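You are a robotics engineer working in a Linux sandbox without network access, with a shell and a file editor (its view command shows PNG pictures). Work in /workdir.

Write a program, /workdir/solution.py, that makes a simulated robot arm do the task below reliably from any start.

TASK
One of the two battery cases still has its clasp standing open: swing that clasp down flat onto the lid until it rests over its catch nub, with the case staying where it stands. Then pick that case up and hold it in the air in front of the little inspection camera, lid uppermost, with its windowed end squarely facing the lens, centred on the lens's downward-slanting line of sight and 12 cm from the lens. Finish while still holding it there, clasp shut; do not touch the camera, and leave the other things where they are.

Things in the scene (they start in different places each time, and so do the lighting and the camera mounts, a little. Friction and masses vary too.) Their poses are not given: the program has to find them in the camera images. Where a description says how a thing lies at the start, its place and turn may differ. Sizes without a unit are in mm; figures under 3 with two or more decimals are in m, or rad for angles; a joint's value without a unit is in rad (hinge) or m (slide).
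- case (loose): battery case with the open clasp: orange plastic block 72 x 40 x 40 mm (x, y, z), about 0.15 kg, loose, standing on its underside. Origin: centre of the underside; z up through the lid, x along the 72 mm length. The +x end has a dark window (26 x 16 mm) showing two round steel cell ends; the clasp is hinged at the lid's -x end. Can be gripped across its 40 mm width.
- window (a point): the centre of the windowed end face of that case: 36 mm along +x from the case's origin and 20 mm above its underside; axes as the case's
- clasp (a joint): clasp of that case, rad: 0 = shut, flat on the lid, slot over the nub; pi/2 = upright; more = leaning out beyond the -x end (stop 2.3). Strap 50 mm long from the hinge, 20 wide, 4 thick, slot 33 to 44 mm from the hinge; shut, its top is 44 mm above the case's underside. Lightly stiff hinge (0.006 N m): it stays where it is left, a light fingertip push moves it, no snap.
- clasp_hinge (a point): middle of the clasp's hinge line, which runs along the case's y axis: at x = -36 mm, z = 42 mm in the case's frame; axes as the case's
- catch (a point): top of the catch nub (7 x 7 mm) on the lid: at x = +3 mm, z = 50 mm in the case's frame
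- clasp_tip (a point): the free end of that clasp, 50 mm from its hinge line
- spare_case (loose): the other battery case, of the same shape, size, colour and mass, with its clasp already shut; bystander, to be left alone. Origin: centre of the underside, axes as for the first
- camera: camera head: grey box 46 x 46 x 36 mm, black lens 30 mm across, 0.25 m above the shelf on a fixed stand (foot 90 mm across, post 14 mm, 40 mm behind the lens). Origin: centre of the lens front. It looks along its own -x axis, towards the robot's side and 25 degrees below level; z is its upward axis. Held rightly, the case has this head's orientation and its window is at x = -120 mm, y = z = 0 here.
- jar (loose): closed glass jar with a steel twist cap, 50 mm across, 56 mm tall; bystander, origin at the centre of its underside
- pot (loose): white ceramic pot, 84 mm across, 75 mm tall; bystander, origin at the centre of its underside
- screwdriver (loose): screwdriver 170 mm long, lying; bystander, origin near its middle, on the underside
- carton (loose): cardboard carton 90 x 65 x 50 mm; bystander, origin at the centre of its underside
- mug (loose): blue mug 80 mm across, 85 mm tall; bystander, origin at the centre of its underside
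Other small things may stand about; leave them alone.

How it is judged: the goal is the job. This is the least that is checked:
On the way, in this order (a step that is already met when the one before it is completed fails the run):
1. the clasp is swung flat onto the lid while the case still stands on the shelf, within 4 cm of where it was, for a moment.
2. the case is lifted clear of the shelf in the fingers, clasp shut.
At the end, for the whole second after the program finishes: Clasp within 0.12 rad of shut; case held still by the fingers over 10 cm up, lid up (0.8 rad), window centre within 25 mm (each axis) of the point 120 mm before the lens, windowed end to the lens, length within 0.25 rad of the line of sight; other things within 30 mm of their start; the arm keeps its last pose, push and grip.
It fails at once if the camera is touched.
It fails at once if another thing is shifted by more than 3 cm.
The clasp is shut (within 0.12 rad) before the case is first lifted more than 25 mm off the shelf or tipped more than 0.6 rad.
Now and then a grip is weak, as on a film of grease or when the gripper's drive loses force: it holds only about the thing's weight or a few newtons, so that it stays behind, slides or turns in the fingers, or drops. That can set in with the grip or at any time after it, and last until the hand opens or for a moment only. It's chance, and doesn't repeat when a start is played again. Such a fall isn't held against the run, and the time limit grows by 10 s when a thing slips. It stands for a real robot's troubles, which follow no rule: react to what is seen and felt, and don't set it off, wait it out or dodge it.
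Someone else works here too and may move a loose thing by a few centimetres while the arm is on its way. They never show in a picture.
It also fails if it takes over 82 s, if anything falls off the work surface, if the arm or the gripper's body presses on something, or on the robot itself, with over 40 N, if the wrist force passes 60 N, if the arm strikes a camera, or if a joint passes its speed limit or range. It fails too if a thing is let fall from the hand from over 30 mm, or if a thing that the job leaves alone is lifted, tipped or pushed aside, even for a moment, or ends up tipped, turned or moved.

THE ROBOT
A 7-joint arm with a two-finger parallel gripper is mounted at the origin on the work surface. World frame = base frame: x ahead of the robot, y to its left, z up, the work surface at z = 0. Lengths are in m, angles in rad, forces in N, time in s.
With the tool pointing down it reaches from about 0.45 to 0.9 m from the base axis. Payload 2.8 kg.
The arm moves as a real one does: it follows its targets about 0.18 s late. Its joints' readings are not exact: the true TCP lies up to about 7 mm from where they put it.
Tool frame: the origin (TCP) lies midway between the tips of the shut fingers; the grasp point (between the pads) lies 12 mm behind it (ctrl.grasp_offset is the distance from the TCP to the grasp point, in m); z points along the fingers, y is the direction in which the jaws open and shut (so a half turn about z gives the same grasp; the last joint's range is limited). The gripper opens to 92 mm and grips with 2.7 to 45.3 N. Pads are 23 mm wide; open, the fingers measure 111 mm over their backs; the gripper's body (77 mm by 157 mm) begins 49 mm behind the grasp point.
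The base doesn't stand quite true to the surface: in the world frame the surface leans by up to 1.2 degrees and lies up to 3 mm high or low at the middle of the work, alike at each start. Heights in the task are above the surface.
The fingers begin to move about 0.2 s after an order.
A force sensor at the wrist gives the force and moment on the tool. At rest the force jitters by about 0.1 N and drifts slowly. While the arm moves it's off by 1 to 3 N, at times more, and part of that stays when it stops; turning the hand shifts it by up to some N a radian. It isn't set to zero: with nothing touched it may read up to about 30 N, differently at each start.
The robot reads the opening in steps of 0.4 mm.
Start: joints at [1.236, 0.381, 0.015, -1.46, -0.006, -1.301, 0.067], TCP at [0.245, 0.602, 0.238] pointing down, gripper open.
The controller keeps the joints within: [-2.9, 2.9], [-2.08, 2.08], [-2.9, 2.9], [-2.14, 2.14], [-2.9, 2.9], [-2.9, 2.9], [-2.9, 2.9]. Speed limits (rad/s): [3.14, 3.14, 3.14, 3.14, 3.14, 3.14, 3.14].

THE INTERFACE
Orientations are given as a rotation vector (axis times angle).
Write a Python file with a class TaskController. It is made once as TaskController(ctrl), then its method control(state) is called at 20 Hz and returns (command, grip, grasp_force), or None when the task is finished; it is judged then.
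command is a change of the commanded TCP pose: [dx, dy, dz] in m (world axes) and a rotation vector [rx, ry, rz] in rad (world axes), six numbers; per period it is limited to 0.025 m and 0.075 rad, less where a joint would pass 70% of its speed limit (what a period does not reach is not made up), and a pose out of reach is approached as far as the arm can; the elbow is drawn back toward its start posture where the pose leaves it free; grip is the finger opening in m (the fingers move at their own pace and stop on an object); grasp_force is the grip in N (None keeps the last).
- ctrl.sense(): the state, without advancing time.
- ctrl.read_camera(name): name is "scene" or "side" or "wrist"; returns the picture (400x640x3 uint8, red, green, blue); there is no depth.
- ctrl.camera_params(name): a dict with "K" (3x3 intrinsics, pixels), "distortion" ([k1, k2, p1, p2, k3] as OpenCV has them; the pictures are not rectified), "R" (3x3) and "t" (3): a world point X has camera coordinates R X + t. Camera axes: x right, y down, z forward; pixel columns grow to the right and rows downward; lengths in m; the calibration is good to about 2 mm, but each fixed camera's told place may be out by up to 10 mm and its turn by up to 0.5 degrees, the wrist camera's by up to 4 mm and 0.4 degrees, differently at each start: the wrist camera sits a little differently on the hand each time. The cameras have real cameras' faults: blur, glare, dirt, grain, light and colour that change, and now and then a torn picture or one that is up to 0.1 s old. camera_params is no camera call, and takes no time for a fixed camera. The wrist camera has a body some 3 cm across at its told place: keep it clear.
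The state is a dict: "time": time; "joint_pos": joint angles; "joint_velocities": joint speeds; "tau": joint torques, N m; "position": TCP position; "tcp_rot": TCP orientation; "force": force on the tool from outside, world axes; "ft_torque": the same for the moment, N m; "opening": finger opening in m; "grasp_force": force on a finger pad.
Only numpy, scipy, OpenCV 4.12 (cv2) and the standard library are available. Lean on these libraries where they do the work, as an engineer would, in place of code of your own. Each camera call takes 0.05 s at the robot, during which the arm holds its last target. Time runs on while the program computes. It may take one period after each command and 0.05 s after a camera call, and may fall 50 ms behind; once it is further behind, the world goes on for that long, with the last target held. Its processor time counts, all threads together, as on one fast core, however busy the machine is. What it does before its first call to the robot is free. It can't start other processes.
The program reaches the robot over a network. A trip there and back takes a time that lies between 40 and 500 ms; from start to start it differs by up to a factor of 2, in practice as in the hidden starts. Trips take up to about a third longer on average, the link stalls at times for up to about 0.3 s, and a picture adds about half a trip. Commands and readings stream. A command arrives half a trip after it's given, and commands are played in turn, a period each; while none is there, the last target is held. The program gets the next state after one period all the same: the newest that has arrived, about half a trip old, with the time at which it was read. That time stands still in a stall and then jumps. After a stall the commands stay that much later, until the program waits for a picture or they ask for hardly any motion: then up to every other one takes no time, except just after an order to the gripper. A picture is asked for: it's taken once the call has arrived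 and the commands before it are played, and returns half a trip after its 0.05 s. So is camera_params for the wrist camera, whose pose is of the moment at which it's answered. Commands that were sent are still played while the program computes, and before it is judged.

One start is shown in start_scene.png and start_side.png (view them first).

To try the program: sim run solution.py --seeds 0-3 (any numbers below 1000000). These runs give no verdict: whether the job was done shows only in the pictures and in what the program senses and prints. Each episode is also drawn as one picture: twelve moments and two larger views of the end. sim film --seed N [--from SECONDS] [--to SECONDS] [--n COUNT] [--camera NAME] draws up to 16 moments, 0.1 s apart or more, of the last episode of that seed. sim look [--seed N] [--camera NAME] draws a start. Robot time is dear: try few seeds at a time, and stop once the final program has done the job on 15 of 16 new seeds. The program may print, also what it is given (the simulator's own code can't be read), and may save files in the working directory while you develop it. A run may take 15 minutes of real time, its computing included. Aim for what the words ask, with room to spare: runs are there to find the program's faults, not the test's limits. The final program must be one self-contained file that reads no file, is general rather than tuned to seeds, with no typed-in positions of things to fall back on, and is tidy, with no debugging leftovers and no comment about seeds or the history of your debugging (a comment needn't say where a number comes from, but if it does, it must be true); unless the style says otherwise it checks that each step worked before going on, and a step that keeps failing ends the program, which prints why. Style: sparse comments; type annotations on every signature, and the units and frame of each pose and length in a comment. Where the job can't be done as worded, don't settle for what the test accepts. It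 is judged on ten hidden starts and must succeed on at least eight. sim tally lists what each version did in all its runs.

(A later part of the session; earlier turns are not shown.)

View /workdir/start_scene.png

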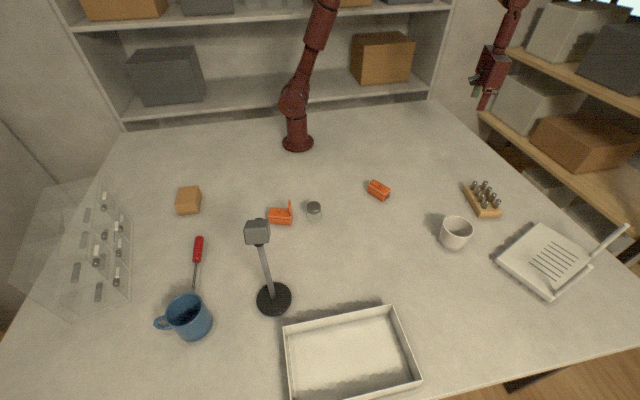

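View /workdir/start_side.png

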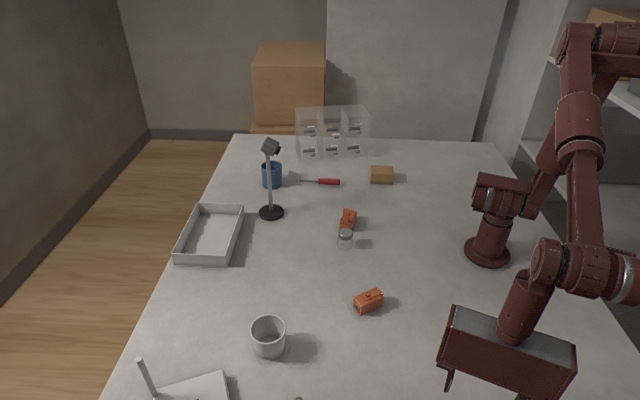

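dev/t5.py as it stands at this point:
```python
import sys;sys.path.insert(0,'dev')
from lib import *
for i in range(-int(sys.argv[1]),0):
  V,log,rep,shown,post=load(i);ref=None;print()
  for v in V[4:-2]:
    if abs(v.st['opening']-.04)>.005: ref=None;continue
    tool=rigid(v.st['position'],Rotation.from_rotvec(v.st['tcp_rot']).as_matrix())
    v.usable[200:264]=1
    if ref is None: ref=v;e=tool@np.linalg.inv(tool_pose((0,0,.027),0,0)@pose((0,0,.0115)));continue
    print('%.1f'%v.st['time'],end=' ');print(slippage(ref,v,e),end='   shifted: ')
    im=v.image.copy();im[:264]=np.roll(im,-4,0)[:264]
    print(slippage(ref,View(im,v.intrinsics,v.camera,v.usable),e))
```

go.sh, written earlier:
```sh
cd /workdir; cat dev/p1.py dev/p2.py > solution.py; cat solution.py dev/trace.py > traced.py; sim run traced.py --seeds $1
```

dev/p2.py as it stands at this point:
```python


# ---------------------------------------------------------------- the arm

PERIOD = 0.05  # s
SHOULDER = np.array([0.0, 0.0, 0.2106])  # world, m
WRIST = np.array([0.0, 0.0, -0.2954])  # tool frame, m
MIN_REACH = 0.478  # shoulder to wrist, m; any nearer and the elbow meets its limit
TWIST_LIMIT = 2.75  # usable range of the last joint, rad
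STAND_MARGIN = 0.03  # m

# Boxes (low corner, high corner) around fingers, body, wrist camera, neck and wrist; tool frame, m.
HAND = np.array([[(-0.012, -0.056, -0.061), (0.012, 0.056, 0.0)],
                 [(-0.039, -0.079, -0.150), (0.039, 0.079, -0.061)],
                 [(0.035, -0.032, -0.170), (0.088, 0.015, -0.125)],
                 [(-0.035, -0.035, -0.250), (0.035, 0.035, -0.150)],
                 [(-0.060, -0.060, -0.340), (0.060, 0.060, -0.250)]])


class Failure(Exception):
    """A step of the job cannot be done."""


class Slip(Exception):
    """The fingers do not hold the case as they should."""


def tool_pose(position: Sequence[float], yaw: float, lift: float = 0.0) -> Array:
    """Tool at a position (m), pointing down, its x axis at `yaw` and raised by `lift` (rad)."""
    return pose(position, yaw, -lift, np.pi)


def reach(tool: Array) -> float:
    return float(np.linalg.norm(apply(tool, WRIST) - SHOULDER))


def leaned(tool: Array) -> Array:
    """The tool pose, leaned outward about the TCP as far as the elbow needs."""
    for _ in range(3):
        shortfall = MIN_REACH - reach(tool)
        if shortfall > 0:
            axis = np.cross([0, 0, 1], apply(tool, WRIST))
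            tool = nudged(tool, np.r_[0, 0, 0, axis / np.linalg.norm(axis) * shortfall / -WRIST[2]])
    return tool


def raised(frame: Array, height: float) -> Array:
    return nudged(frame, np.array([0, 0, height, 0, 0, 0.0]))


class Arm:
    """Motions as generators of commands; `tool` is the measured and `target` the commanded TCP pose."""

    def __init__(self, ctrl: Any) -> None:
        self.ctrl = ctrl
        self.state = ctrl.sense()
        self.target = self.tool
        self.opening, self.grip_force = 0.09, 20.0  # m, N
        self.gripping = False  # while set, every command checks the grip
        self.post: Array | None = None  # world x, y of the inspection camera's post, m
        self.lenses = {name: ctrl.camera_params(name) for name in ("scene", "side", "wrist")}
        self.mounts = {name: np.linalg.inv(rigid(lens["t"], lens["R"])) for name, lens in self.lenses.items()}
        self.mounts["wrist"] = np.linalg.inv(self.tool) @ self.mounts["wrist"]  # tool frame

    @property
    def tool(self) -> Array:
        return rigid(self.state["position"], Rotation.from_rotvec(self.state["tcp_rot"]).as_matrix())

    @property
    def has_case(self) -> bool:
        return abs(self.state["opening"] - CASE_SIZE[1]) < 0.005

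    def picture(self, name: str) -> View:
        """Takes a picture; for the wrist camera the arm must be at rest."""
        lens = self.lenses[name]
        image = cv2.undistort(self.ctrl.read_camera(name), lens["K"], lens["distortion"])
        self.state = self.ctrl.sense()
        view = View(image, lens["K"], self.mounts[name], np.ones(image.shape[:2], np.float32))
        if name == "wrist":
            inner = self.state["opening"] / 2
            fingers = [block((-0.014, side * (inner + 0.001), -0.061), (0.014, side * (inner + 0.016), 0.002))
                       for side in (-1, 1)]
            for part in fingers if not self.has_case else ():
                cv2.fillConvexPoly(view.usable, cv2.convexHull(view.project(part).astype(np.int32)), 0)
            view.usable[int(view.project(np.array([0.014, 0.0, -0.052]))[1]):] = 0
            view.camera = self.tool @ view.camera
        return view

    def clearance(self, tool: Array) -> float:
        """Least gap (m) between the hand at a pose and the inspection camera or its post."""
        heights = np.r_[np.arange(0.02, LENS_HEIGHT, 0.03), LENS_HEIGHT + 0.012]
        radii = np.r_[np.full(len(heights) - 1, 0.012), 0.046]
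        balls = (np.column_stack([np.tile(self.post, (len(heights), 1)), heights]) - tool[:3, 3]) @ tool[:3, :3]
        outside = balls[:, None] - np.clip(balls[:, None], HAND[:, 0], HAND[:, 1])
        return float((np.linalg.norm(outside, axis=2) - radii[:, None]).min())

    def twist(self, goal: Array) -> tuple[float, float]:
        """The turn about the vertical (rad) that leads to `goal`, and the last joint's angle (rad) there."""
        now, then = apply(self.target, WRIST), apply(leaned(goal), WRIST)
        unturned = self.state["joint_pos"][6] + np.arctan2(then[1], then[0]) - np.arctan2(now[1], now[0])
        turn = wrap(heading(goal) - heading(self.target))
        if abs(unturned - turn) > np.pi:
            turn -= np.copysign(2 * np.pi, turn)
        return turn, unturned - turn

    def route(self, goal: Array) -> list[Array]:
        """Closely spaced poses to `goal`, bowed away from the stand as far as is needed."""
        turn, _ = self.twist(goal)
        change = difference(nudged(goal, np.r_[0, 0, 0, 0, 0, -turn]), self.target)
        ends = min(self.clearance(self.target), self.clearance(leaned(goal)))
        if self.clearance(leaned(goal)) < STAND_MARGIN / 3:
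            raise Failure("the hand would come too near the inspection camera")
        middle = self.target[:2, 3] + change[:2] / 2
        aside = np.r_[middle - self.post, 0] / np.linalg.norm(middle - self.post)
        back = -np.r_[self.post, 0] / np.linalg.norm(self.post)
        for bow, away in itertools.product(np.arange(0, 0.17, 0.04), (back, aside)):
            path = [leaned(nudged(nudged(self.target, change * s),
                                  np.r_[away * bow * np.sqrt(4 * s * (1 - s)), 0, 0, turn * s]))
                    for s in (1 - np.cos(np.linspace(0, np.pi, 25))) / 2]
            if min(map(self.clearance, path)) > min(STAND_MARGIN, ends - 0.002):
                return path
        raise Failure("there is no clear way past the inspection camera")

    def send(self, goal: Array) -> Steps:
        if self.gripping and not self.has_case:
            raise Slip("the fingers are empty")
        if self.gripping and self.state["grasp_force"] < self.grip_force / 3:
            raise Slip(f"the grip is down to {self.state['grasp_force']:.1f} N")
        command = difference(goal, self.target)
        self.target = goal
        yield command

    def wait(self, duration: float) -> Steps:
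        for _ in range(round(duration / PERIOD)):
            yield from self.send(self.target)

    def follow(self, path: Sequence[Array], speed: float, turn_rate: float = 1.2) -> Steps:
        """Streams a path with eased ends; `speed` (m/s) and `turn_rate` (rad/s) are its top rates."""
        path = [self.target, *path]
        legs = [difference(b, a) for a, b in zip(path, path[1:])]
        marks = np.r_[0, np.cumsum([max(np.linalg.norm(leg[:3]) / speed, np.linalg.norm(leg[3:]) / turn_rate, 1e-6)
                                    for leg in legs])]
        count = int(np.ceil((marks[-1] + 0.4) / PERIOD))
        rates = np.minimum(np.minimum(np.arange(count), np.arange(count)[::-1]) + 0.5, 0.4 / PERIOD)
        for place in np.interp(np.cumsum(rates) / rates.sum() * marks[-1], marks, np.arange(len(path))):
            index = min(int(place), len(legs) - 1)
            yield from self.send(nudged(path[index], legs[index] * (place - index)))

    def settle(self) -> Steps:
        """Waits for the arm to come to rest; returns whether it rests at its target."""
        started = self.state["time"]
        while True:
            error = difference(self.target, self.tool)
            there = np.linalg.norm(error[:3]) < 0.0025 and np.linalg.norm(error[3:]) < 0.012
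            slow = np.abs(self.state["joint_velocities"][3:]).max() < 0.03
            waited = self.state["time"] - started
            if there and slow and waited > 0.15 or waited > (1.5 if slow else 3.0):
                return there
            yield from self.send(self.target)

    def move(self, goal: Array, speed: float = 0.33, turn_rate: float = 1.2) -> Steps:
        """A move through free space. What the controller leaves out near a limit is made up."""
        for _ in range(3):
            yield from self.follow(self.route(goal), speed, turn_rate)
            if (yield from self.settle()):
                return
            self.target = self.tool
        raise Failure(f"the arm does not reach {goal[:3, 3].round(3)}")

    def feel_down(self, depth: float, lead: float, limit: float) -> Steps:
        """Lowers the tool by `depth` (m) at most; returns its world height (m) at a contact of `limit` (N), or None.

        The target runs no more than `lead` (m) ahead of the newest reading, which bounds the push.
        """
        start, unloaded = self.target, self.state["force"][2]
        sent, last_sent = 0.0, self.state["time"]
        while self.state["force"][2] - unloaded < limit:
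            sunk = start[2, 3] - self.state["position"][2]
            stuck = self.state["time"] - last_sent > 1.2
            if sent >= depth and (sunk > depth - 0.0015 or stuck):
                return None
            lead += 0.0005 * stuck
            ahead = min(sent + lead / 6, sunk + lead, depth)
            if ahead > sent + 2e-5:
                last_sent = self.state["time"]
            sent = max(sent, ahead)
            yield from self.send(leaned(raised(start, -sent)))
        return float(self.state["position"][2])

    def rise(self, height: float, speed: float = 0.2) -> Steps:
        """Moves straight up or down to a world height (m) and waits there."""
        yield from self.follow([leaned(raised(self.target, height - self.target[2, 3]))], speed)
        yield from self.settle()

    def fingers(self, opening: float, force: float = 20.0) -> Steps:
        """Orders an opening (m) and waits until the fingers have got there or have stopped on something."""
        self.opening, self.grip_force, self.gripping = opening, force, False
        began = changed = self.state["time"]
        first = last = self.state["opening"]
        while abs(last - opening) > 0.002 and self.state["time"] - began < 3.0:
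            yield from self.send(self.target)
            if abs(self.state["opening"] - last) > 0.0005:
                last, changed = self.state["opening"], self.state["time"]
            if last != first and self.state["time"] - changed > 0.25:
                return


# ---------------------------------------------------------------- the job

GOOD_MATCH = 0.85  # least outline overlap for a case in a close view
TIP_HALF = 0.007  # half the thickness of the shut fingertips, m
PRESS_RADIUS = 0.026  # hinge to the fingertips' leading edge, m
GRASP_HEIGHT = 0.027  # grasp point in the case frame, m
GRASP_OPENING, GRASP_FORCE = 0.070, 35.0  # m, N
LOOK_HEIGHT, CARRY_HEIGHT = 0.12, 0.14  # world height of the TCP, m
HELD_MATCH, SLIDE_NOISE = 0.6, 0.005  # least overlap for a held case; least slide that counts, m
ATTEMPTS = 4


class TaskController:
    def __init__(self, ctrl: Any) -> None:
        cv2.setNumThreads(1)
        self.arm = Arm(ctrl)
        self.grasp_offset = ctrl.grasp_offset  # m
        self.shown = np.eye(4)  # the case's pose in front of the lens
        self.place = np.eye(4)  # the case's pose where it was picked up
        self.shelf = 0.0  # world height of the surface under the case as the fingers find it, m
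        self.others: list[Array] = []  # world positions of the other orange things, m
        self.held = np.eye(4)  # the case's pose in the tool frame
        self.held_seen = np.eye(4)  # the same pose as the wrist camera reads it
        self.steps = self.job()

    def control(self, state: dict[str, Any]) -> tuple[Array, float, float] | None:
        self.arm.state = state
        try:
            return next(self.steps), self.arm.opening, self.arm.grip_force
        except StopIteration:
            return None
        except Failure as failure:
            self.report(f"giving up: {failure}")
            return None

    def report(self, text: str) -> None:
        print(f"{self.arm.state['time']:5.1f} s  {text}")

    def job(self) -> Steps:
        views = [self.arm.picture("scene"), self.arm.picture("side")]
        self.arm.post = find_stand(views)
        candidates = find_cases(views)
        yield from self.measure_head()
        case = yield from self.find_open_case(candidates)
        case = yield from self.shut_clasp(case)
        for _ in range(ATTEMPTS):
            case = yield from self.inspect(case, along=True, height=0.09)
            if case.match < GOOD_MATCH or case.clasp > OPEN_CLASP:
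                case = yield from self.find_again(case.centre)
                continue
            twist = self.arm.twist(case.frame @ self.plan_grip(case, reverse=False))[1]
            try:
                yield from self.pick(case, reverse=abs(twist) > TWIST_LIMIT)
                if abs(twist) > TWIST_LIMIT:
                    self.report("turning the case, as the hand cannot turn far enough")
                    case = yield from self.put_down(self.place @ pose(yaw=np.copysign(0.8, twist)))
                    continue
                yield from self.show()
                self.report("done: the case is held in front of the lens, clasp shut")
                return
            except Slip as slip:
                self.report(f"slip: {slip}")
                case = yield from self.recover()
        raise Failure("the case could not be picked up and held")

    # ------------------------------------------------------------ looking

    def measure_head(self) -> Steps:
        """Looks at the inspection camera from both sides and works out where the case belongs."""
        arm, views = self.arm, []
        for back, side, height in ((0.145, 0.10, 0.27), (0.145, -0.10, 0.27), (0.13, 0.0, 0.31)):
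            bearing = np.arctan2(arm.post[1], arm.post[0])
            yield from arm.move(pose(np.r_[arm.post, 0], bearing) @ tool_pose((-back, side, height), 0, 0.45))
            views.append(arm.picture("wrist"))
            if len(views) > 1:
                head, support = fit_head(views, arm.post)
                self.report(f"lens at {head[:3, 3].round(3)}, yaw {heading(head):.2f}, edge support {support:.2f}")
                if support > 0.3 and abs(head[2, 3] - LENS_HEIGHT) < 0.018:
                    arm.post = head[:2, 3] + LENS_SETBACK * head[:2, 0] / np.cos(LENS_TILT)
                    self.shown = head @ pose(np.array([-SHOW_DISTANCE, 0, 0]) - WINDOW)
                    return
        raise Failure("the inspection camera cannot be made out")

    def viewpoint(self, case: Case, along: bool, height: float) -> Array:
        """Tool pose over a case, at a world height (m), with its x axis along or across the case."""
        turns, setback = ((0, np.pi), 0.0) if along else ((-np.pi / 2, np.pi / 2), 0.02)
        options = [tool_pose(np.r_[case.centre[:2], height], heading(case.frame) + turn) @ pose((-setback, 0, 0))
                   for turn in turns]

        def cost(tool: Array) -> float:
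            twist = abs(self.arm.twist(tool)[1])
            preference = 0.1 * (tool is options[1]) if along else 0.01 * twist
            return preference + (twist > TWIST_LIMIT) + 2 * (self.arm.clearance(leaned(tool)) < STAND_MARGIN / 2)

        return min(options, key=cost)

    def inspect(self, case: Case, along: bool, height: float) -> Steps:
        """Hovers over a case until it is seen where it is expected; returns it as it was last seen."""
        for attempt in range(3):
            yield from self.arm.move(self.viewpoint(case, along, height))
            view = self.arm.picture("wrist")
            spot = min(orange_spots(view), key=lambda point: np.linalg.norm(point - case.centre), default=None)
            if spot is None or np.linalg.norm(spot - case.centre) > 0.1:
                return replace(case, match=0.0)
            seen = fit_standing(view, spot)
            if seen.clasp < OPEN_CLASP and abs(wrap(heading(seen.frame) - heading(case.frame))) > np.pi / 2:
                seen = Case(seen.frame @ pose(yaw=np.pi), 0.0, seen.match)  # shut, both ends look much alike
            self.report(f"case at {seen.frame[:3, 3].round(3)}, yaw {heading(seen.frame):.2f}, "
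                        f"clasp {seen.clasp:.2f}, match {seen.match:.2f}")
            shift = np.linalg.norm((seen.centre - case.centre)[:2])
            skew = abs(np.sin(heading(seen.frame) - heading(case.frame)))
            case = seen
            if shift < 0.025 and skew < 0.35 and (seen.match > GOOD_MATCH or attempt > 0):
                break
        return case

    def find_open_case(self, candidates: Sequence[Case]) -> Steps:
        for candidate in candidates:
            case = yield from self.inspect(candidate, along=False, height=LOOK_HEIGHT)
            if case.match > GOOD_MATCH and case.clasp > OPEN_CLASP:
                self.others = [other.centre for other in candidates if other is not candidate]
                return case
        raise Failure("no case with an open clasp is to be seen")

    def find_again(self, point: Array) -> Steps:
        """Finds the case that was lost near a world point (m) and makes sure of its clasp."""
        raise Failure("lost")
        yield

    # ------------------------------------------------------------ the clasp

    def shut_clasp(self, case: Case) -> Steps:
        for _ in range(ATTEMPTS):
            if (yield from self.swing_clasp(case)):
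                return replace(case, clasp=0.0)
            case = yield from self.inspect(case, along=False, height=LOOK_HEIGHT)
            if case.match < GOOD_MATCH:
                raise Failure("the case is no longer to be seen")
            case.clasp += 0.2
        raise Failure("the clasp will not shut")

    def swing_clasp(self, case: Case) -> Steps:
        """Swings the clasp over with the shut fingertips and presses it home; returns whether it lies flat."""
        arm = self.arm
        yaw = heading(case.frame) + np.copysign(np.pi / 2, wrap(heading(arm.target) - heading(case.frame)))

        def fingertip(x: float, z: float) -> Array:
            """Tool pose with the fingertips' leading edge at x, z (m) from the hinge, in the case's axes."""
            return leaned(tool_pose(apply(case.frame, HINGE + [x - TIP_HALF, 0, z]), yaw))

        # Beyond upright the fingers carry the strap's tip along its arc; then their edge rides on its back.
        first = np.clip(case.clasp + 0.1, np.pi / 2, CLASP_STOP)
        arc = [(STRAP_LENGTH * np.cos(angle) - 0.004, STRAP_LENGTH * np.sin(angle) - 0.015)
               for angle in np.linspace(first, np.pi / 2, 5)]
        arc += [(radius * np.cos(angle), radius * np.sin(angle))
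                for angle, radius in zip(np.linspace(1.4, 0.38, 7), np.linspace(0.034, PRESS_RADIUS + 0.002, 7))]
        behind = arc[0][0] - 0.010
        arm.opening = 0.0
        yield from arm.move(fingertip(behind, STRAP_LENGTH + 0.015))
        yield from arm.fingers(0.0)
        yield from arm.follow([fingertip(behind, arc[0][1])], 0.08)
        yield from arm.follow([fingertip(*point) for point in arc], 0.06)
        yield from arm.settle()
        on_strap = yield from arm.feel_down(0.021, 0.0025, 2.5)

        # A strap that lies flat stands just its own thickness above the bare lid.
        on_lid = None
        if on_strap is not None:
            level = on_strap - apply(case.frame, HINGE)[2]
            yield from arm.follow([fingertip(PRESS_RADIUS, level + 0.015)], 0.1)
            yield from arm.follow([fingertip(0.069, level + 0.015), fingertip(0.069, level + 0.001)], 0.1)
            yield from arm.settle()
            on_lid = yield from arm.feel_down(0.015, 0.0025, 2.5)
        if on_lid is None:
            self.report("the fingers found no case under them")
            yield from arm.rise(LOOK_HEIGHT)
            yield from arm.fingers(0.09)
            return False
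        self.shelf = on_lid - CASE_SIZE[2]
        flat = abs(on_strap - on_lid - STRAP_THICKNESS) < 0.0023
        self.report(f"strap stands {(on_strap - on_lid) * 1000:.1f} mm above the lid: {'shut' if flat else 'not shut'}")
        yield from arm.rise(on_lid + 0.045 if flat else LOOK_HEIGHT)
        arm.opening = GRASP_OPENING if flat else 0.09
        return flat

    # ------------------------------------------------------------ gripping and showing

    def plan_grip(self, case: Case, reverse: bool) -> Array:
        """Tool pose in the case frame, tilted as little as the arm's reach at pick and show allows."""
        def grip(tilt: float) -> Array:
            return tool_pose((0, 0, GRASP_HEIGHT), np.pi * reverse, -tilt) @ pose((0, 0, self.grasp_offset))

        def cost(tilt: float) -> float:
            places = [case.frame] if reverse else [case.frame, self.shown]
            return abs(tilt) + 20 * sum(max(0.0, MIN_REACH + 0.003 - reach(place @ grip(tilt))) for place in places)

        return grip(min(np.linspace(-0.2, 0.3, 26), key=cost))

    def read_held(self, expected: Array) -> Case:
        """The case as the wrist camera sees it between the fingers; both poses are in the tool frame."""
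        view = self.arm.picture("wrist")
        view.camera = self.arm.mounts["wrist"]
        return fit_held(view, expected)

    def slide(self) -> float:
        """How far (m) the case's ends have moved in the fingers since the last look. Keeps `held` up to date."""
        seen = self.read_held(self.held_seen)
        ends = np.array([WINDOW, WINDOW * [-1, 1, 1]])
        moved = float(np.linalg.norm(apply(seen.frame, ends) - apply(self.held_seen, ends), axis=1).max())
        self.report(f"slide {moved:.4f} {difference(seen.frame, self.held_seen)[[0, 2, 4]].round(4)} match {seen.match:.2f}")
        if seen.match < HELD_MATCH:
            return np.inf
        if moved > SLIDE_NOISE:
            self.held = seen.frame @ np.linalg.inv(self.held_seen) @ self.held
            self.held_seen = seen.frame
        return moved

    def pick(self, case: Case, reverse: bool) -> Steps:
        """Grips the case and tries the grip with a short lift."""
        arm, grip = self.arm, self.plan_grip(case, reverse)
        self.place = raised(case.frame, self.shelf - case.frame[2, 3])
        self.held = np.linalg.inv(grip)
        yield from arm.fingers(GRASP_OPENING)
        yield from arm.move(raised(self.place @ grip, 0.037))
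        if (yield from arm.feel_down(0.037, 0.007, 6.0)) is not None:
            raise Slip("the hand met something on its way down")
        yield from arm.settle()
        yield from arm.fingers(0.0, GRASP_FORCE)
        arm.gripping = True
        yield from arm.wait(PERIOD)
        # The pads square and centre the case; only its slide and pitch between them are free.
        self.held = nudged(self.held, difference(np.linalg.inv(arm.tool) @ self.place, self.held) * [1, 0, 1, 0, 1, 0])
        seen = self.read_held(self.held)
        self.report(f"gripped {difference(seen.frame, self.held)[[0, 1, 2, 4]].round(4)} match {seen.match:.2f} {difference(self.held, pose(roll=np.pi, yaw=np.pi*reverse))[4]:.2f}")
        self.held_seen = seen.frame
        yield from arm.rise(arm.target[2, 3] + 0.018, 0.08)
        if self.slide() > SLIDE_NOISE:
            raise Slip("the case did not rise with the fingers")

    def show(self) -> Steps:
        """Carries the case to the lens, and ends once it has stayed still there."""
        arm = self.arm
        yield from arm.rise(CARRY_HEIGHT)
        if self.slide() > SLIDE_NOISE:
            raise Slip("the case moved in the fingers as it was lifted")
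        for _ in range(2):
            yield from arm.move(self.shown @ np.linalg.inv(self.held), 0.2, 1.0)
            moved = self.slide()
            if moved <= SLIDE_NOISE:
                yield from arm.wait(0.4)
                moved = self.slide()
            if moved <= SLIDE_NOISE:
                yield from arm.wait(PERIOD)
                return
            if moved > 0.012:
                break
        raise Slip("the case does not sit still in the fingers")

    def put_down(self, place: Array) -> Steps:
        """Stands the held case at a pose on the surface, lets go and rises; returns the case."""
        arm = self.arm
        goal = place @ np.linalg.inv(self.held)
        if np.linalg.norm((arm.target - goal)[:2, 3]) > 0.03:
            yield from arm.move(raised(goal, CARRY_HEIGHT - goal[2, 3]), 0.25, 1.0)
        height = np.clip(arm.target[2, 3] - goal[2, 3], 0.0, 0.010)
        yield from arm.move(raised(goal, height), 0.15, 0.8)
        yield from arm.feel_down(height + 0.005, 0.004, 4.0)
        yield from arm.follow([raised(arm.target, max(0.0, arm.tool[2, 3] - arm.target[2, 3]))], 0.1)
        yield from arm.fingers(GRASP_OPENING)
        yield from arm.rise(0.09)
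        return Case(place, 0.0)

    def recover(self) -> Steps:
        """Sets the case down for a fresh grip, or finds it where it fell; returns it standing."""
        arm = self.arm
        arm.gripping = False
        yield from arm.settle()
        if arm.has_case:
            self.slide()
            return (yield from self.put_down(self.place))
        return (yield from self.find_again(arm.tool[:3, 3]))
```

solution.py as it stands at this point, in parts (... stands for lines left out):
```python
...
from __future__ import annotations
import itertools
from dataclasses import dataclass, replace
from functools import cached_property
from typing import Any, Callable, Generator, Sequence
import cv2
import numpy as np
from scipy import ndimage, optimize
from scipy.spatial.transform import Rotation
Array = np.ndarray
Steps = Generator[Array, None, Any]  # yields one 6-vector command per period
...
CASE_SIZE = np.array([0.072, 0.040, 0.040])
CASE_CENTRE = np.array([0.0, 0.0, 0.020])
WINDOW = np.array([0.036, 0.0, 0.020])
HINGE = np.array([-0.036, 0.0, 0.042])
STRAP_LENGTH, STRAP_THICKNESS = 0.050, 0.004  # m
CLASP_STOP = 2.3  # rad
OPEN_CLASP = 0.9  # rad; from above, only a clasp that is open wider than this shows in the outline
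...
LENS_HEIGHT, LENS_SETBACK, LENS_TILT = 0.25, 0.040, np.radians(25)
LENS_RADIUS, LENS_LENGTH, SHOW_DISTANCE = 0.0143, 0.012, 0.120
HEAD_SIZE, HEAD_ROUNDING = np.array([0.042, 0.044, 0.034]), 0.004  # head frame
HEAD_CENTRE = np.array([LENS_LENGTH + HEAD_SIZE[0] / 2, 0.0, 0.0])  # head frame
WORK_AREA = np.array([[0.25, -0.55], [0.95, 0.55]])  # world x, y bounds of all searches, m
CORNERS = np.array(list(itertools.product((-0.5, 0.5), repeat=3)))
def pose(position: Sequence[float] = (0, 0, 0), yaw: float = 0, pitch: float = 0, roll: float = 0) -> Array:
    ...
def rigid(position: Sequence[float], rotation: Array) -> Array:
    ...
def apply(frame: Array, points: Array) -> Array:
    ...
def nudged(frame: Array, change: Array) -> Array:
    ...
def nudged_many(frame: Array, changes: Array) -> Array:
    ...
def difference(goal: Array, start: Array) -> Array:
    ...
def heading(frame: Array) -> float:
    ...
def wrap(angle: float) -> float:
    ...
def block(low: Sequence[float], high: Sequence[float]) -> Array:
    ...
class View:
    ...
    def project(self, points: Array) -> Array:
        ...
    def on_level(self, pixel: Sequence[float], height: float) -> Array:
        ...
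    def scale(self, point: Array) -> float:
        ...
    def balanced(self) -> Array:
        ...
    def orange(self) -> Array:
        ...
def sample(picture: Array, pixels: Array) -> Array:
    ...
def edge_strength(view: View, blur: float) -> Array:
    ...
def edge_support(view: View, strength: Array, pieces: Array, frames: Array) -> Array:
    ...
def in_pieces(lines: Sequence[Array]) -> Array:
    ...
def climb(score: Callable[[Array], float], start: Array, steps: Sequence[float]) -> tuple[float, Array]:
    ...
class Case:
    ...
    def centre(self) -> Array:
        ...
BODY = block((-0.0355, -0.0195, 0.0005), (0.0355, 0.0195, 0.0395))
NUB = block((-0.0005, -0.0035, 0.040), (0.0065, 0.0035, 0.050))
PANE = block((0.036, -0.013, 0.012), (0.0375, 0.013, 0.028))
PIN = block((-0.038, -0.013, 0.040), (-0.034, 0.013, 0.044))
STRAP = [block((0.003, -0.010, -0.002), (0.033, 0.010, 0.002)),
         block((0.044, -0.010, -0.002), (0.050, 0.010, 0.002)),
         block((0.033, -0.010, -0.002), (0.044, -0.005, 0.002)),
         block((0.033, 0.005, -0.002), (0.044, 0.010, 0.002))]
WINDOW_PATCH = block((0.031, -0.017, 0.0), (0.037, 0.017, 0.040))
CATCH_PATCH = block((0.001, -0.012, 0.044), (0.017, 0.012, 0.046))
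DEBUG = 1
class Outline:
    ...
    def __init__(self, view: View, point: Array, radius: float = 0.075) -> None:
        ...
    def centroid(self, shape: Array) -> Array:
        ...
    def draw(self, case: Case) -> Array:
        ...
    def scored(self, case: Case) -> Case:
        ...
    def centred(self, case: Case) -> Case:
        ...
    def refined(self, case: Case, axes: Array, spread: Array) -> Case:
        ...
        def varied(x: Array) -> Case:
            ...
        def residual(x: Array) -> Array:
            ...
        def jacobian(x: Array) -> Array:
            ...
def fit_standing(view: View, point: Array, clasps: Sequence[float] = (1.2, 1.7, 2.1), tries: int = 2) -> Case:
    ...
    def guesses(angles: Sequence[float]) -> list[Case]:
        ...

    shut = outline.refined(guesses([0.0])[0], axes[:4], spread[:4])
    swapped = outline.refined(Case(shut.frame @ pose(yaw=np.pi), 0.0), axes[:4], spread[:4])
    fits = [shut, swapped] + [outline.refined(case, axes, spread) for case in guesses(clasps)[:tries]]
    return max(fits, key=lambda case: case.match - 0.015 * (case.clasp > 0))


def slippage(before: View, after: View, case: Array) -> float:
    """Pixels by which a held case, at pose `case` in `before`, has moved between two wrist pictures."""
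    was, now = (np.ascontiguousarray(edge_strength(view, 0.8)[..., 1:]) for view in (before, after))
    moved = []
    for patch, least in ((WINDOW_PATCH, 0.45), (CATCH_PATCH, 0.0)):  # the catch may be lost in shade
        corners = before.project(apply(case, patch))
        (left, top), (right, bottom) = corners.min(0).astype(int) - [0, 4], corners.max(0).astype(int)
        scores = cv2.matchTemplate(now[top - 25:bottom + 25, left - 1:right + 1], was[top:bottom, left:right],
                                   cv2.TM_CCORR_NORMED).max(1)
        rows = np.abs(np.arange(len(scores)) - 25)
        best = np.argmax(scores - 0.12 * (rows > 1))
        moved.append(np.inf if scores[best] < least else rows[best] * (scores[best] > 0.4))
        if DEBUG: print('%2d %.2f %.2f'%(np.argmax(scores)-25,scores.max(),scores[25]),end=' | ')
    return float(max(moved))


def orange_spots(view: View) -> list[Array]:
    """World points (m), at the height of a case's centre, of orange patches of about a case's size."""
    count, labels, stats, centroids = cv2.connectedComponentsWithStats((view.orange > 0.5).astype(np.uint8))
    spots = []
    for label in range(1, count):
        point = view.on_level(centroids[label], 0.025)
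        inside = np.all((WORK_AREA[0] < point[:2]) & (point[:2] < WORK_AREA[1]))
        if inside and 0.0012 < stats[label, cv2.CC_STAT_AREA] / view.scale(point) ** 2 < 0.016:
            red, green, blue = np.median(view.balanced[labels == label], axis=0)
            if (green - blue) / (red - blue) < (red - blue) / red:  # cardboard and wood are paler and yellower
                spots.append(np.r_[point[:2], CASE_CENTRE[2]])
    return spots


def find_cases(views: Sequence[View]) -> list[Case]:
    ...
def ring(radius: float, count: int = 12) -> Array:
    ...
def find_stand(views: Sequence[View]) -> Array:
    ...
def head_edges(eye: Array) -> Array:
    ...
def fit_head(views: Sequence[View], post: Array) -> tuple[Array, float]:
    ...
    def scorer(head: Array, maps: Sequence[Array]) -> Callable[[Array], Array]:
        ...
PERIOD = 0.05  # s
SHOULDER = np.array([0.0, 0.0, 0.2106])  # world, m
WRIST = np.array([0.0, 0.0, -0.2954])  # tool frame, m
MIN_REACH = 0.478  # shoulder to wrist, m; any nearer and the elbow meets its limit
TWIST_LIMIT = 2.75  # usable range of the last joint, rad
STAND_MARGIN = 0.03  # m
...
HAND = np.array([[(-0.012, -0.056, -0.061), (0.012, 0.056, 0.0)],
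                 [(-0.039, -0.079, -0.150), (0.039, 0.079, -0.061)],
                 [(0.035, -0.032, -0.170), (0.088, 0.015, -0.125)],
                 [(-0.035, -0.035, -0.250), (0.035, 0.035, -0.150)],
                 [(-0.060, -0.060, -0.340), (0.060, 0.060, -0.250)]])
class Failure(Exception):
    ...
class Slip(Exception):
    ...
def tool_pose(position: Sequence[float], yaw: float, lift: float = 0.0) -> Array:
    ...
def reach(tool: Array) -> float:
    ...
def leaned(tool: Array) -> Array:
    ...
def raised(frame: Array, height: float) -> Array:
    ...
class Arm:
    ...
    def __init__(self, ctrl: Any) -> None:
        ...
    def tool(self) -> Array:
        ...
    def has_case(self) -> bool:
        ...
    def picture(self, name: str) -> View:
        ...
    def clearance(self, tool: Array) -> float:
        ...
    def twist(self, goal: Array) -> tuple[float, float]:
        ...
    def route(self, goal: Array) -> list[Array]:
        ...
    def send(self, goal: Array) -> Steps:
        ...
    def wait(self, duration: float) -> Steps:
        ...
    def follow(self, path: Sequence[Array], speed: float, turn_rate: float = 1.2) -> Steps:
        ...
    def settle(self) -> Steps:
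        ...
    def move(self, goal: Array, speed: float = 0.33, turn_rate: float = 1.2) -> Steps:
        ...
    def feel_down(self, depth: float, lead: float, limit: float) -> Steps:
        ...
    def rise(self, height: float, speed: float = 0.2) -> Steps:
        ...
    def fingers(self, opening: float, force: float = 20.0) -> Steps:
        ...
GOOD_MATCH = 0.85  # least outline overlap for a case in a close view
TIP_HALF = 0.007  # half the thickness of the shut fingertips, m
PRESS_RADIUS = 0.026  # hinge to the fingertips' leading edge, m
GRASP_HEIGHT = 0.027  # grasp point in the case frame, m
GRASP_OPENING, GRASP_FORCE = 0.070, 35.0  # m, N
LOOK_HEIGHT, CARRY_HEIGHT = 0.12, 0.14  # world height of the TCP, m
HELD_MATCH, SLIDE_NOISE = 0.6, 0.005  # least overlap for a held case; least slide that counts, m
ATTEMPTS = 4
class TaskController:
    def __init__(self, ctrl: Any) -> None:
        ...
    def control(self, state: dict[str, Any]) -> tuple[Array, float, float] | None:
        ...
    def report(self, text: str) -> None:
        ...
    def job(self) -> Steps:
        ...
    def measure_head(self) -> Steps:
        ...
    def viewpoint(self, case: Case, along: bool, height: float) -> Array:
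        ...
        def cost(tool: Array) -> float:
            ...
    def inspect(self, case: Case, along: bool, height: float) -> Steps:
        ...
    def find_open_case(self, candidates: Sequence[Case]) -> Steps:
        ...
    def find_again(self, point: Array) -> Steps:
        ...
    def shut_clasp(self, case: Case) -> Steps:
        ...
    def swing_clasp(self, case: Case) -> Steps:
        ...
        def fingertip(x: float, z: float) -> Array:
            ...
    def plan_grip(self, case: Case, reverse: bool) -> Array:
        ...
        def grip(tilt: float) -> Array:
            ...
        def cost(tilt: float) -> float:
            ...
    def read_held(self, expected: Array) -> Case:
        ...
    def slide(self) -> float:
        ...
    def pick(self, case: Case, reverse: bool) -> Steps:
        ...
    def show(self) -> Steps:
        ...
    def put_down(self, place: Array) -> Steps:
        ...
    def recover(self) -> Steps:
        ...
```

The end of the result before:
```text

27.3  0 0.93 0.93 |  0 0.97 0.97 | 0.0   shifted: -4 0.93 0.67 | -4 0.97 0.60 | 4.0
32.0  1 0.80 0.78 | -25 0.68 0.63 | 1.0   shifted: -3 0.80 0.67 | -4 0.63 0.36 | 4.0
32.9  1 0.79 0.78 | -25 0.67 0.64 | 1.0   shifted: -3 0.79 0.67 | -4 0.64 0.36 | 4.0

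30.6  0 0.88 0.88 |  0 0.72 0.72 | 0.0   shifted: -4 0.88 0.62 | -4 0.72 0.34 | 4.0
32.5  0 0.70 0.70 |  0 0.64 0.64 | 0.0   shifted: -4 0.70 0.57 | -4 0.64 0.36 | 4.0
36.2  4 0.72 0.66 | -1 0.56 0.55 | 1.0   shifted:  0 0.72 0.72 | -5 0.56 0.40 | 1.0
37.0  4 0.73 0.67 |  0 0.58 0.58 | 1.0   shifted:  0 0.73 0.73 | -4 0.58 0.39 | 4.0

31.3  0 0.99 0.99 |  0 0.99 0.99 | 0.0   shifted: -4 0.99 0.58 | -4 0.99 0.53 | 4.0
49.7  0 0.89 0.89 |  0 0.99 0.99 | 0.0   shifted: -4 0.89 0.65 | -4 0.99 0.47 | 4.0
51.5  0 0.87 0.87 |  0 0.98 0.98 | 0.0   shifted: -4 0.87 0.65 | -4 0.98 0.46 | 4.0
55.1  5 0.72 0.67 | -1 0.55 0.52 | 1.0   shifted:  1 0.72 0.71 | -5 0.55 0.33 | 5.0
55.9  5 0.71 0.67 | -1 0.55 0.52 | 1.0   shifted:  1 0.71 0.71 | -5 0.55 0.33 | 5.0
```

```bash
cd /workdir; python3 - <<'E'
s=open('dev/p1.py').read()
a=s.index('def slippage');b=s.index('def orange_spots')
s=s[:a]+'''def slippage(before: View, after: View, case: Array) -> float:
    """Pixels by which a held case, at pose `case` in `before`, has moved between two wrist pictures."""
    def saturation(view: View) -> Array:
        red, _, blue = cv2.split(cv2.GaussianBlur(view.balanced, (0, 0), 0.7))
        return np.clip((red - blue) / (red + 0.02), 0, 0.5)

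    def edges(view: View) -> Array:
        return np.ascontiguousarray(edge_strength(view, 0.6)[..., 1:])

    rows, moved = np.abs(np.arange(-20, 21)), []
    for patch, feature, least in ((WINDOW_PATCH, saturation, 0.6), (CATCH_PATCH, edges, -1.0)):
        corners = before.project(apply(case, patch))
        (left, top), (right, bottom) = corners.min(0).astype(int) - [0, 4], corners.max(0).astype(int)
        scores = cv2.matchTemplate(feature(after)[top - 20:bottom + 20, left - 1:right + 1],
                                   feature(before)[top:bottom, left:right], cv2.TM_CCOEFF_NORMED).max(1)
        best = np.argmax(scores - 0.1 * (rows > 1))
        if scores[best] < least:
            return np.inf
        if scores[best] > 0.45:  # the catch may be lost in shade
            moved.append(rows[best])
        if DEBUG: print('%2d %.2f %.2f'%(np.argmax(scores)-20,scores.max(),scores[20]),end=' | ')
    return float(max(moved))


'''+s[b:]
open('dev/p1.py','w').write(s)
E
cat dev/p1.py dev/p2.py > solution.py;python3 dev/t5.py 3
```

```text

27.3  0 1.00 1.00 |  0 0.93 0.93 | 0.0   shifted: -4 1.00 0.82 | -4 0.93 0.29 | 4.0
32.0  0 0.97 0.97 |  0 0.51 0.51 | 0.0   shifted: -4 0.97 0.79 | -4 0.51 0.06 | 4.0
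32.9  0 0.98 0.98 |  0 0.52 0.52 | 0.0   shifted: -4 0.98 0.79 | -4 0.52 0.07 | 4.0

30.6  0 1.00 1.00 |  0 0.63 0.63 | 0.0   shifted: -4 1.00 0.89 | -4 0.63 0.25 | 4.0
32.5  0 0.99 0.99 |  0 0.54 0.54 | 0.0   shifted: -4 0.99 0.91 | -4 0.54 0.28 | 4.0
36.2 -1 0.96 0.95 | -1 0.43 0.43 | 1.0   shifted: -5 0.96 0.76 | -5 0.43 0.30 | 5.0
37.0 -1 0.96 0.95 |  0 0.46 0.46 | 1.0   shifted: -5 0.96 0.76 | -4 0.46 0.28 | 5.0

31.3  0 1.00 1.00 |  0 0.99 0.99 | 0.0   shifted: -4 0.99 0.24 | -4 0.99 0.49 | 4.0
49.7  0 1.00 1.00 |  0 0.99 0.99 | 0.0   shifted: -4 1.00 0.78 | -4 0.99 0.41 | 4.0
51.5  0 0.99 0.99 |  0 0.97 0.97 | 0.0   shifted: -4 0.99 0.76 | -4 0.97 0.40 | 4.0
55.1  0 0.97 0.97 | -1 0.54 0.50 | 1.0   shifted: -4 0.97 0.73 | -5 0.54 0.30 | 5.0
55.9  0 0.97 0.97 | -1 0.54 0.50 | 1.0   shifted: -4 0.97 0.73 | -5 0.54 0.30 | 5.0
```

```bash
cd /workdir; python3 - <<'E'
s=open('dev/p1.py').read()
s=s.replace("for patch, feature, least in ((WINDOW_PATCH, saturation, 0.6), (CATCH_PATCH, edges, -1.0)):","for patch, feature, least, doubt in ((WINDOW_PATCH, saturation, 0.75, 0.02), (CATCH_PATCH, edges, -1.0, 0.1)):")
s=s.replace("scores - 0.1 * (rows > 1)","scores - doubt * (rows > 1)").replace("scores[best] > 0.45","scores[best] > 0.42")
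open('dev/p1.py','w').write(s)
s=open('dev/p2.py').read()
s=s.replace("[(-0.039, -0.079, -0.150), (0.039, 0.079, -0.061)]","[(-0.060, -0.079, -0.160), (0.030, 0.079, -0.061)]")
s=s.replace("np.array([0.014, 0.0, -0.052])","np.array([0.012, 0.0, -0.056])")
s=s.replace("turn_rate: float = 1.2","turn_rate: float = 1.35")
s=s.replace("HELD_MATCH, SLIDE_NOISE = 0.6, 0.005  # least overlap for a held case; least slide that counts, m\n","SLIP_PIXELS = 2  # a held case that moves further in the wrist picture has slipped; a pixel is about 1 mm\n")
s=s.replace("        self.held_seen = np.eye(4)  # the same pose as the wrist camera reads it\n","")
a=s.index("            twist = self.arm.twist(case.frame @ self.plan");b=s.index('            except Slip')
s=s[:a]+'''            twist = self.arm.twist(case.frame @ self.plan_grip(case, reverse=False))[1]
            try:
                if abs(twist) > TWIST_LIMIT:
                    self.report("turning the case, as the hand cannot turn far enough")
                    yield from self.grip(case, reverse=True)
                    yield from self.arm.follow([raised(self.arm.target, 0.006)], 0.08)
                    case = yield from self.put_down(self.place @ pose(yaw=np.copysign(0.8, twist)), 0.006)
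                    continue
                yield from self.grip(case, reverse=False)
                yield from self.show()
                self.report("done: the case is held in front of the lens, clasp shut")
                return
'''+s[b:]
a=s.index('    def find_again');b=s.index('    # ------------------------------------------------------------ the clasp')
s=s[:a]+'''    def find_again(self, point: Array) -> Steps:
        """Finds the case that was lost near a world point (m), and makes sure of its clasp."""
        arm = self.arm
        yield from arm.fingers(0.09)
        if arm.target[2, 3] < LOOK_HEIGHT:
            yield from arm.rise(LOOK_HEIGHT)
        bearing = np.arctan2(point[1], point[0])
        yield from arm.move(tool_pose(np.r_[point[:2], 0.22], bearing) @ pose((-0.04, 0, 0)))
        for cameras in (["wrist"], ["scene", "side"]):
            found = find_cases([arm.picture(name) for name in cameras])
            for other in self.others:
                same = min(found, key=lambda case: np.linalg.norm(case.centre - other), default=None)
                if same is not None and np.linalg.norm(same.centre - other) < 0.06:
                    found = [case for case in found if case is not same]
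            for candidate in found[:1]:
                case = yield from self.inspect(candidate, along=True, height=LOOK_HEIGHT, known_way=False)
                if case.match > GOOD_MATCH:
                    case = yield from self.inspect(case, along=False, height=LOOK_HEIGHT)
                    return (yield from self.shut_clasp(case))
        raise Failure("the case is not to be found standing on its underside")

'''+s[b:]
s=s.replace('''    def inspect(self, case: Case, along: bool, height: float) -> Steps:
        """Hovers over a case until it is seen where it is expected; returns it as it was last seen."""''','''    def inspect(self, case: Case, along: bool, height: float, known_way: bool = True) -> Steps:
        """Hovers over a case until it is seen where it is expected; returns it as it was last seen.

        A shut case looks much alike from both ends, so it keeps the way it faces if that is known.
        """''')
s=s.replace('''            if seen.clasp < OPEN_CLASP and abs(wrap(heading(seen.frame) - heading(case.frame))) > np.pi / 2:
                seen = Case(seen.frame @ pose(yaw=np.pi), 0.0, seen.match)  # shut, both ends look much alike''','''            if known_way and seen.clasp < OPEN_CLASP and seen.frame[:3, 0] @ case.frame[:3, 0] < 0:
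                seen = Case(seen.frame @ pose(yaw=np.pi), 0.0, seen.match)''')
a=s.index('    def read_held')
s=s[:a]+'''    def grip(self, case: Case, reverse: bool) -> Steps:
        """Closes the fingers across the case; `reverse` puts the wrist camera at the hinge end."""
        arm, grip = self.arm, self.plan_grip(case, reverse)
        self.place = raised(case.frame, self.shelf - case.frame[2, 3])
        self.held = np.linalg.inv(grip)
        yield from arm.fingers(GRASP_OPENING)
        yield from arm.move(raised(self.place @ grip, 0.035))
        if (yield from arm.feel_down(0.035, 0.007, 6.0)) is not None:
            raise Slip("the hand met something on its way down")
        yield from arm.settle()
        yield from arm.fingers(0.0, GRASP_FORCE)
        arm.gripping = True
        yield from arm.wait(PERIOD)
        # The pads square and centre the case; only its slide and pitch between them are free.
        self.held = nudged(self.held, difference(np.linalg.inv(arm.tool) @ self.place, self.held) * [1, 0, 1, 0, 1, 0])

    def show(self) -> Steps:
        """Carries the case to the lens, watching it in the fingers, and ends once it has stayed still there."""
        arm = self.arm
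        gripped, gripped_at = arm.picture("wrist"), arm.tool @ self.held

        def check(when: str) -> None:
            if slippage(gripped, arm.picture("wrist"), gripped_at) > SLIP_PIXELS:
                raise Slip(f"the case moved in the fingers {when}")
            if DEBUG: self.report(when)

        yield from arm.rise(arm.target[2, 3] + 0.018, 0.08)
        check("as it left the shelf")
        yield from arm.rise(CARRY_HEIGHT)
        check("as it was lifted")
        yield from arm.move(self.shown @ np.linalg.inv(self.held), 0.2, 1.0)
        check("on the way to the lens")
        yield from arm.wait(0.3)
        check("in front of the lens")
        yield from arm.wait(PERIOD)

    def put_down(self, place: Array, height: float) -> Steps:
        """Stands the held case at a pose, feeling for the surface from `height` (m) above it, and lets go."""
        arm = self.arm
        goal = place @ np.linalg.inv(self.held)
        if np.linalg.norm((arm.target - goal)[:2, 3]) > 0.03:
            yield from arm.move(raised(goal, CARRY_HEIGHT - goal[2, 3]), 0.25, 1.0)
        height = np.clip(arm.target[2, 3] - goal[2, 3], 0.0, height)
        yield from arm.move(raised(goal, height), 0.15, 1.0)
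        yield from arm.feel_down(height + 0.003, 0.005, 4.0)
        yield from arm.follow([raised(arm.target, max(0.0, arm.tool[2, 3] - arm.target[2, 3]))], 0.1)
        yield from arm.fingers(GRASP_OPENING)
        yield from arm.rise(0.09)
        return Case(place, 0.0)

    def recover(self) -> Steps:
        """Sets the case down for a fresh grip, or finds it where it fell; returns it standing."""
        arm = self.arm
        arm.gripping, lost_at = False, arm.tool[:3, 3]
        yield from arm.settle()
        if arm.has_case:
            return (yield from self.put_down(self.place, 0.025))
        return (yield from self.find_again(lost_at))
'''
open('dev/p2.py','w').write(s)
E
bash go.sh 8-15
```

```text
seed 8: ran (18.7 s, 1.34 s of it while the program computed)
  peaks (forces smoothed over 0.04 s; joint_speed as a share of its limit): {'wrist_N': 2.52, 'joint_speed': 0.32}; upsets: ['case was moved 16 mm at 8.6 s']
  printed:
      7.0 s  lens at [0.65  0.12  0.249], yaw 0.17, edge support 0.47
    /workdir/data/r_2187357_894.pkl
      9.6 s  case at [0.478 0.19  0.003], yaw -1.55, clasp 1.26, match 0.88
     11.4 s  case at [0.478 0.189 0.002], yaw -1.55, clasp 0.00, match 0.91
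     14.4 s  case at [ 0.419 -0.181  0.001], yaw -0.32, clasp 0.00, match 0.96
     16.2 s  case at [ 0.419 -0.18   0.   ], yaw -0.32, clasp 0.00, match 0.96
     16.2 s  giving up: no case with an open clasp is to be seen
seed 9: ran (37.06 s, 1.88 s of it while the program computed)
  peaks (forces smoothed over 0.04 s; joint_speed as a share of its limit): {'wrist_N': 13.31, 'joint_speed': 0.44}; upsets: ['case was moved 22 mm at 8.3 s']
  printed:
      6.4 s  lens at [0.618 0.052 0.252], yaw 0.20, edge support 0.48
    /workdir/data/r_2187362_574.pkl
      9.3 s  case at [ 0.44   0.268 -0.008], yaw 2.36, clasp 2.09, match 0.89
     19.1 s  strap stands 4.5 mm above the lid: shut
     23.1 s  case at [ 0.446  0.27  -0.011], yaw 2.36, clasp 0.00, match 0.84
     24.4 s  case at [ 0.446  0.27  -0.01 ], yaw 2.35, clasp 0.00, match 0.85
     34.8 s  giving up: the case is not to be found standing on its underside
seed 10: ran (38.22 s, 1.62 s of it while the program computed)
  peaks (forces smoothed over 0.04 s; joint_speed as a share of its limit): {'wrist_N': 11.42, 'joint_speed': 0.57}
  printed:
      6.3 s  lens at [0.661 0.015 0.247], yaw -0.21, edge support 0.51
    /workdir/data/r_2187356_005.pkl
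      9.2 s  case at [ 0.537 -0.051 -0.003], yaw 2.49, clasp 1.99, match 0.94
     18.9 s  strap stands 4.4 mm above the lid: shut
     22.6 s  case at [ 0.542 -0.052  0.   ], yaw 2.47, clasp 0.00, match 0.94
     0 1.00 1.00 |  0 0.98 0.98 |  29.5 s  as it left the shelf
     0 1.00 1.00 |  0 0.95 0.95 |  31.3 s  as it was lifted
    -1 0.97 0.96 | -1 0.56 0.56 |  35.5 s  on the way to the lens
    -1 0.97 0.96 | -1 0.57 0.56 |  36.2 s  in front of the lens
     36.2 s  done: the case is held in front of the lens, clasp shut
seed 11: ran (38.04 s, 1.43 s of it while the program computed)
  peaks (forces smoothed over 0.04 s; joint_speed as a share of its limit): {'wrist_N': 9.53, 'joint_speed': 0.41}
  printed:
      6.7 s  lens at [ 0.629 -0.096  0.25 ], yaw -0.29, edge support 0.54
    /workdir/data/r_2187354_673.pkl
     10.1 s  case at [ 0.436  0.345 -0.006], yaw 0.97, clasp 1.51, match 0.95
     19.7 s  strap stands 4.3 mm above the lid: shut
     23.4 s  case at [ 0.442  0.341 -0.004], yaw 0.96, clasp 0.00, match 0.95
     0 1.00 1.00 |  0 0.96 0.96 |  30.0 s  as it left the shelf
     0 0.99 0.99 |  0 0.92 0.92 |  31.9 s  as it was lifted
     0 0.98 0.98 | -1 0.68 0.68 |  35.3 s  on the way to the lens
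     0 0.98 0.98 | -1 0.68 0.68 |  36.0 s  in front of the lens
     36.0 s  done: the case is held in front of the lens, clasp shut
seed 12: stopped at 92.01 s: out of time (92.01 s, 1.48 s of it while the program computed)
  peaks (forces smoothed over 0.04 s; joint_speed as a share of its limit): {'wrist_N': 16.65, 'joint_speed': 0.6}
  printed:
      5.1 s  lens at [0.573 0.219 0.25 ], yaw -0.16, edge support 0.56
    /workdir/data/r_2187620_122.pkl
     10.2 s  case at [ 0.48  -0.229  0.005], yaw 1.16, clasp 1.53, match 0.95
     19.6 s  strap stands 4.4 mm above the lid: shut
     23.2 s  case at [ 0.481 -0.229  0.005], yaw 1.15, clasp 0.00, match 0.94
    -6 0.98 0.71 | -11 0.44 0.17 |  29.6 s  slip: the case moved in the fingers as it left the shelf
     36.2 s  case at [ 0.482 -0.228  0.006], yaw 1.16, clasp 0.00, match 0.94
     0 1.00 1.00 |  0 0.86 0.86 |  42.5 s  as it left the shelf
     0 1.00 1.00 |  0 0.86 0.86 |  44.1 s  as it was lifted
     48.0 s  slip: the case moved in the fingers on the way to the lens
     60.4 s  case at [ 0.484 -0.227  0.008], yaw 1.16, clasp 0.00, match 0.94
     0 1.00 1.00 |  0 0.89 0.89 |  66.5 s  as it left the shelf
     0 1.00 1.00 |  0 0.89 0.89 |  68.2 s  as it was lifted
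     72.0 s  slip: the case moved in the fingers on the way to the lens
     85.5 s  case at [ 0.485 -0.228  0.006], yaw 1.17, clasp 0.00, match 0.94
     0 1.00 1.00 |  0 0.92 0.92 |  91.6 s  as it left the shelf
seed 13: ran (38.73 s, 1.53 s of it while the program computed)
  peaks (forces smoothed over 0.04 s; joint_speed as a share of its limit): {'wrist_N': 9.44, 'joint_speed': 0.54}; upsets: ['case was moved 32 mm at 7.0 s']
  printed:
      5.9 s  lens at [0.72  0.095 0.25 ], yaw -0.13, edge support 0.48
    /workdir/data/r_2187828_600.pkl
      9.6 s  case at [ 0.541 -0.174  0.003], yaw 0.88, clasp 1.69, match 0.94
     11.0 s  case at [ 0.541 -0.174  0.002], yaw 0.89, clasp 1.68, match 0.95
     21.0 s  strap stands 4.3 mm above the lid: shut
     24.9 s  case at [ 0.547 -0.174  0.007], yaw 0.88, clasp 0.00, match 0.94
     0 1.00 1.00 |  0 0.99 0.99 |  31.7 s  as it left the shelf
     0 1.00 1.00 |  0 0.97 0.97 |  33.3 s  as it was lifted
     0 0.98 0.98 |  0 0.71 0.71 |  36.1 s  on the way to the lens
     0 0.98 0.98 |  0 0.71 0.71 |  36.8 s  in front of the lens
     36.8 s  done: the case is held in front of the lens, clasp shut
seed 14: ran (41.57 s, 1.36 s of it while the program computed)
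  peaks (forces smoothed over 0.04 s; joint_speed as a share of its limit): {'wrist_N': 10.38, 'joint_speed': 0.45}
  printed:
      5.6 s  lens at [0.636 0.043 0.251], yaw 0.24, edge support 0.52
    /workdir/data/r_2187836_753.pkl
     10.4 s  case at [ 0.496 -0.138  0.   ], yaw -0.23, clasp 0.00, match 0.94
     13.1 s  case at [ 0.433  0.249 -0.004], yaw 1.56, clasp 1.96, match 0.94
     23.6 s  strap stands 4.6 mm above the lid: shut
     27.3 s  case at [ 0.437  0.248 -0.003], yaw 1.55, clasp 0.00, match 0.95
     0 1.00 1.00 |  0 0.95 0.95 |  34.7 s  as it left the shelf
     0 1.00 1.00 |  0 0.90 0.90 |  36.3 s  as it was lifted
    -1 0.96 0.96 | -2 0.58 0.56 |  39.0 s  on the way to the lens
    -1 0.96 0.96 | -1 0.57 0.56 |  39.6 s  in front of the lens
     39.7 s  done: the case is held in front of the lens, clasp shut
seed 15: ran (13.27 s, 1.08 s of it while the program computed)
  peaks (forces smoothed over 0.04 s; joint_speed as a share of its limit): {'wrist_N': 1.86, 'joint_speed': 0.31}
  printed:
      5.7 s  lens at [0.708 0.098 0.249], yaw -0.24, edge support 0.47
    /workdir/data/r_2187853_471.pkl
      8.2 s  case at [ 0.454  0.15  -0.007], yaw 2.29, clasp 0.00, match 0.94
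     11.2 s  case at [ 0.446 -0.114  0.003], yaw 0.41, clasp 0.00, match 0.94
     11.2 s  giving up: no case with an open clasp is to be seen
seed 8 drawn, picture: /workdir/pics/film_16_8.png
seed 9 drawn, picture: /workdir/pics/film_16_9.png
seed 10 drawn, picture: /workdir/pics/film_16_10.png
seed 11 drawn, picture: /workdir/pics/film_16_11.png
seed 12 drawn, picture: /workdir/pics/film_16_12.png
seed 13 drawn, picture: /workdir/pics/film_16_13.png
seed 14 drawn, picture: /workdir/pics/film_16_14.png
seed 15 drawn, picture: /workdir/pics/film_16_15.png
8 run
```

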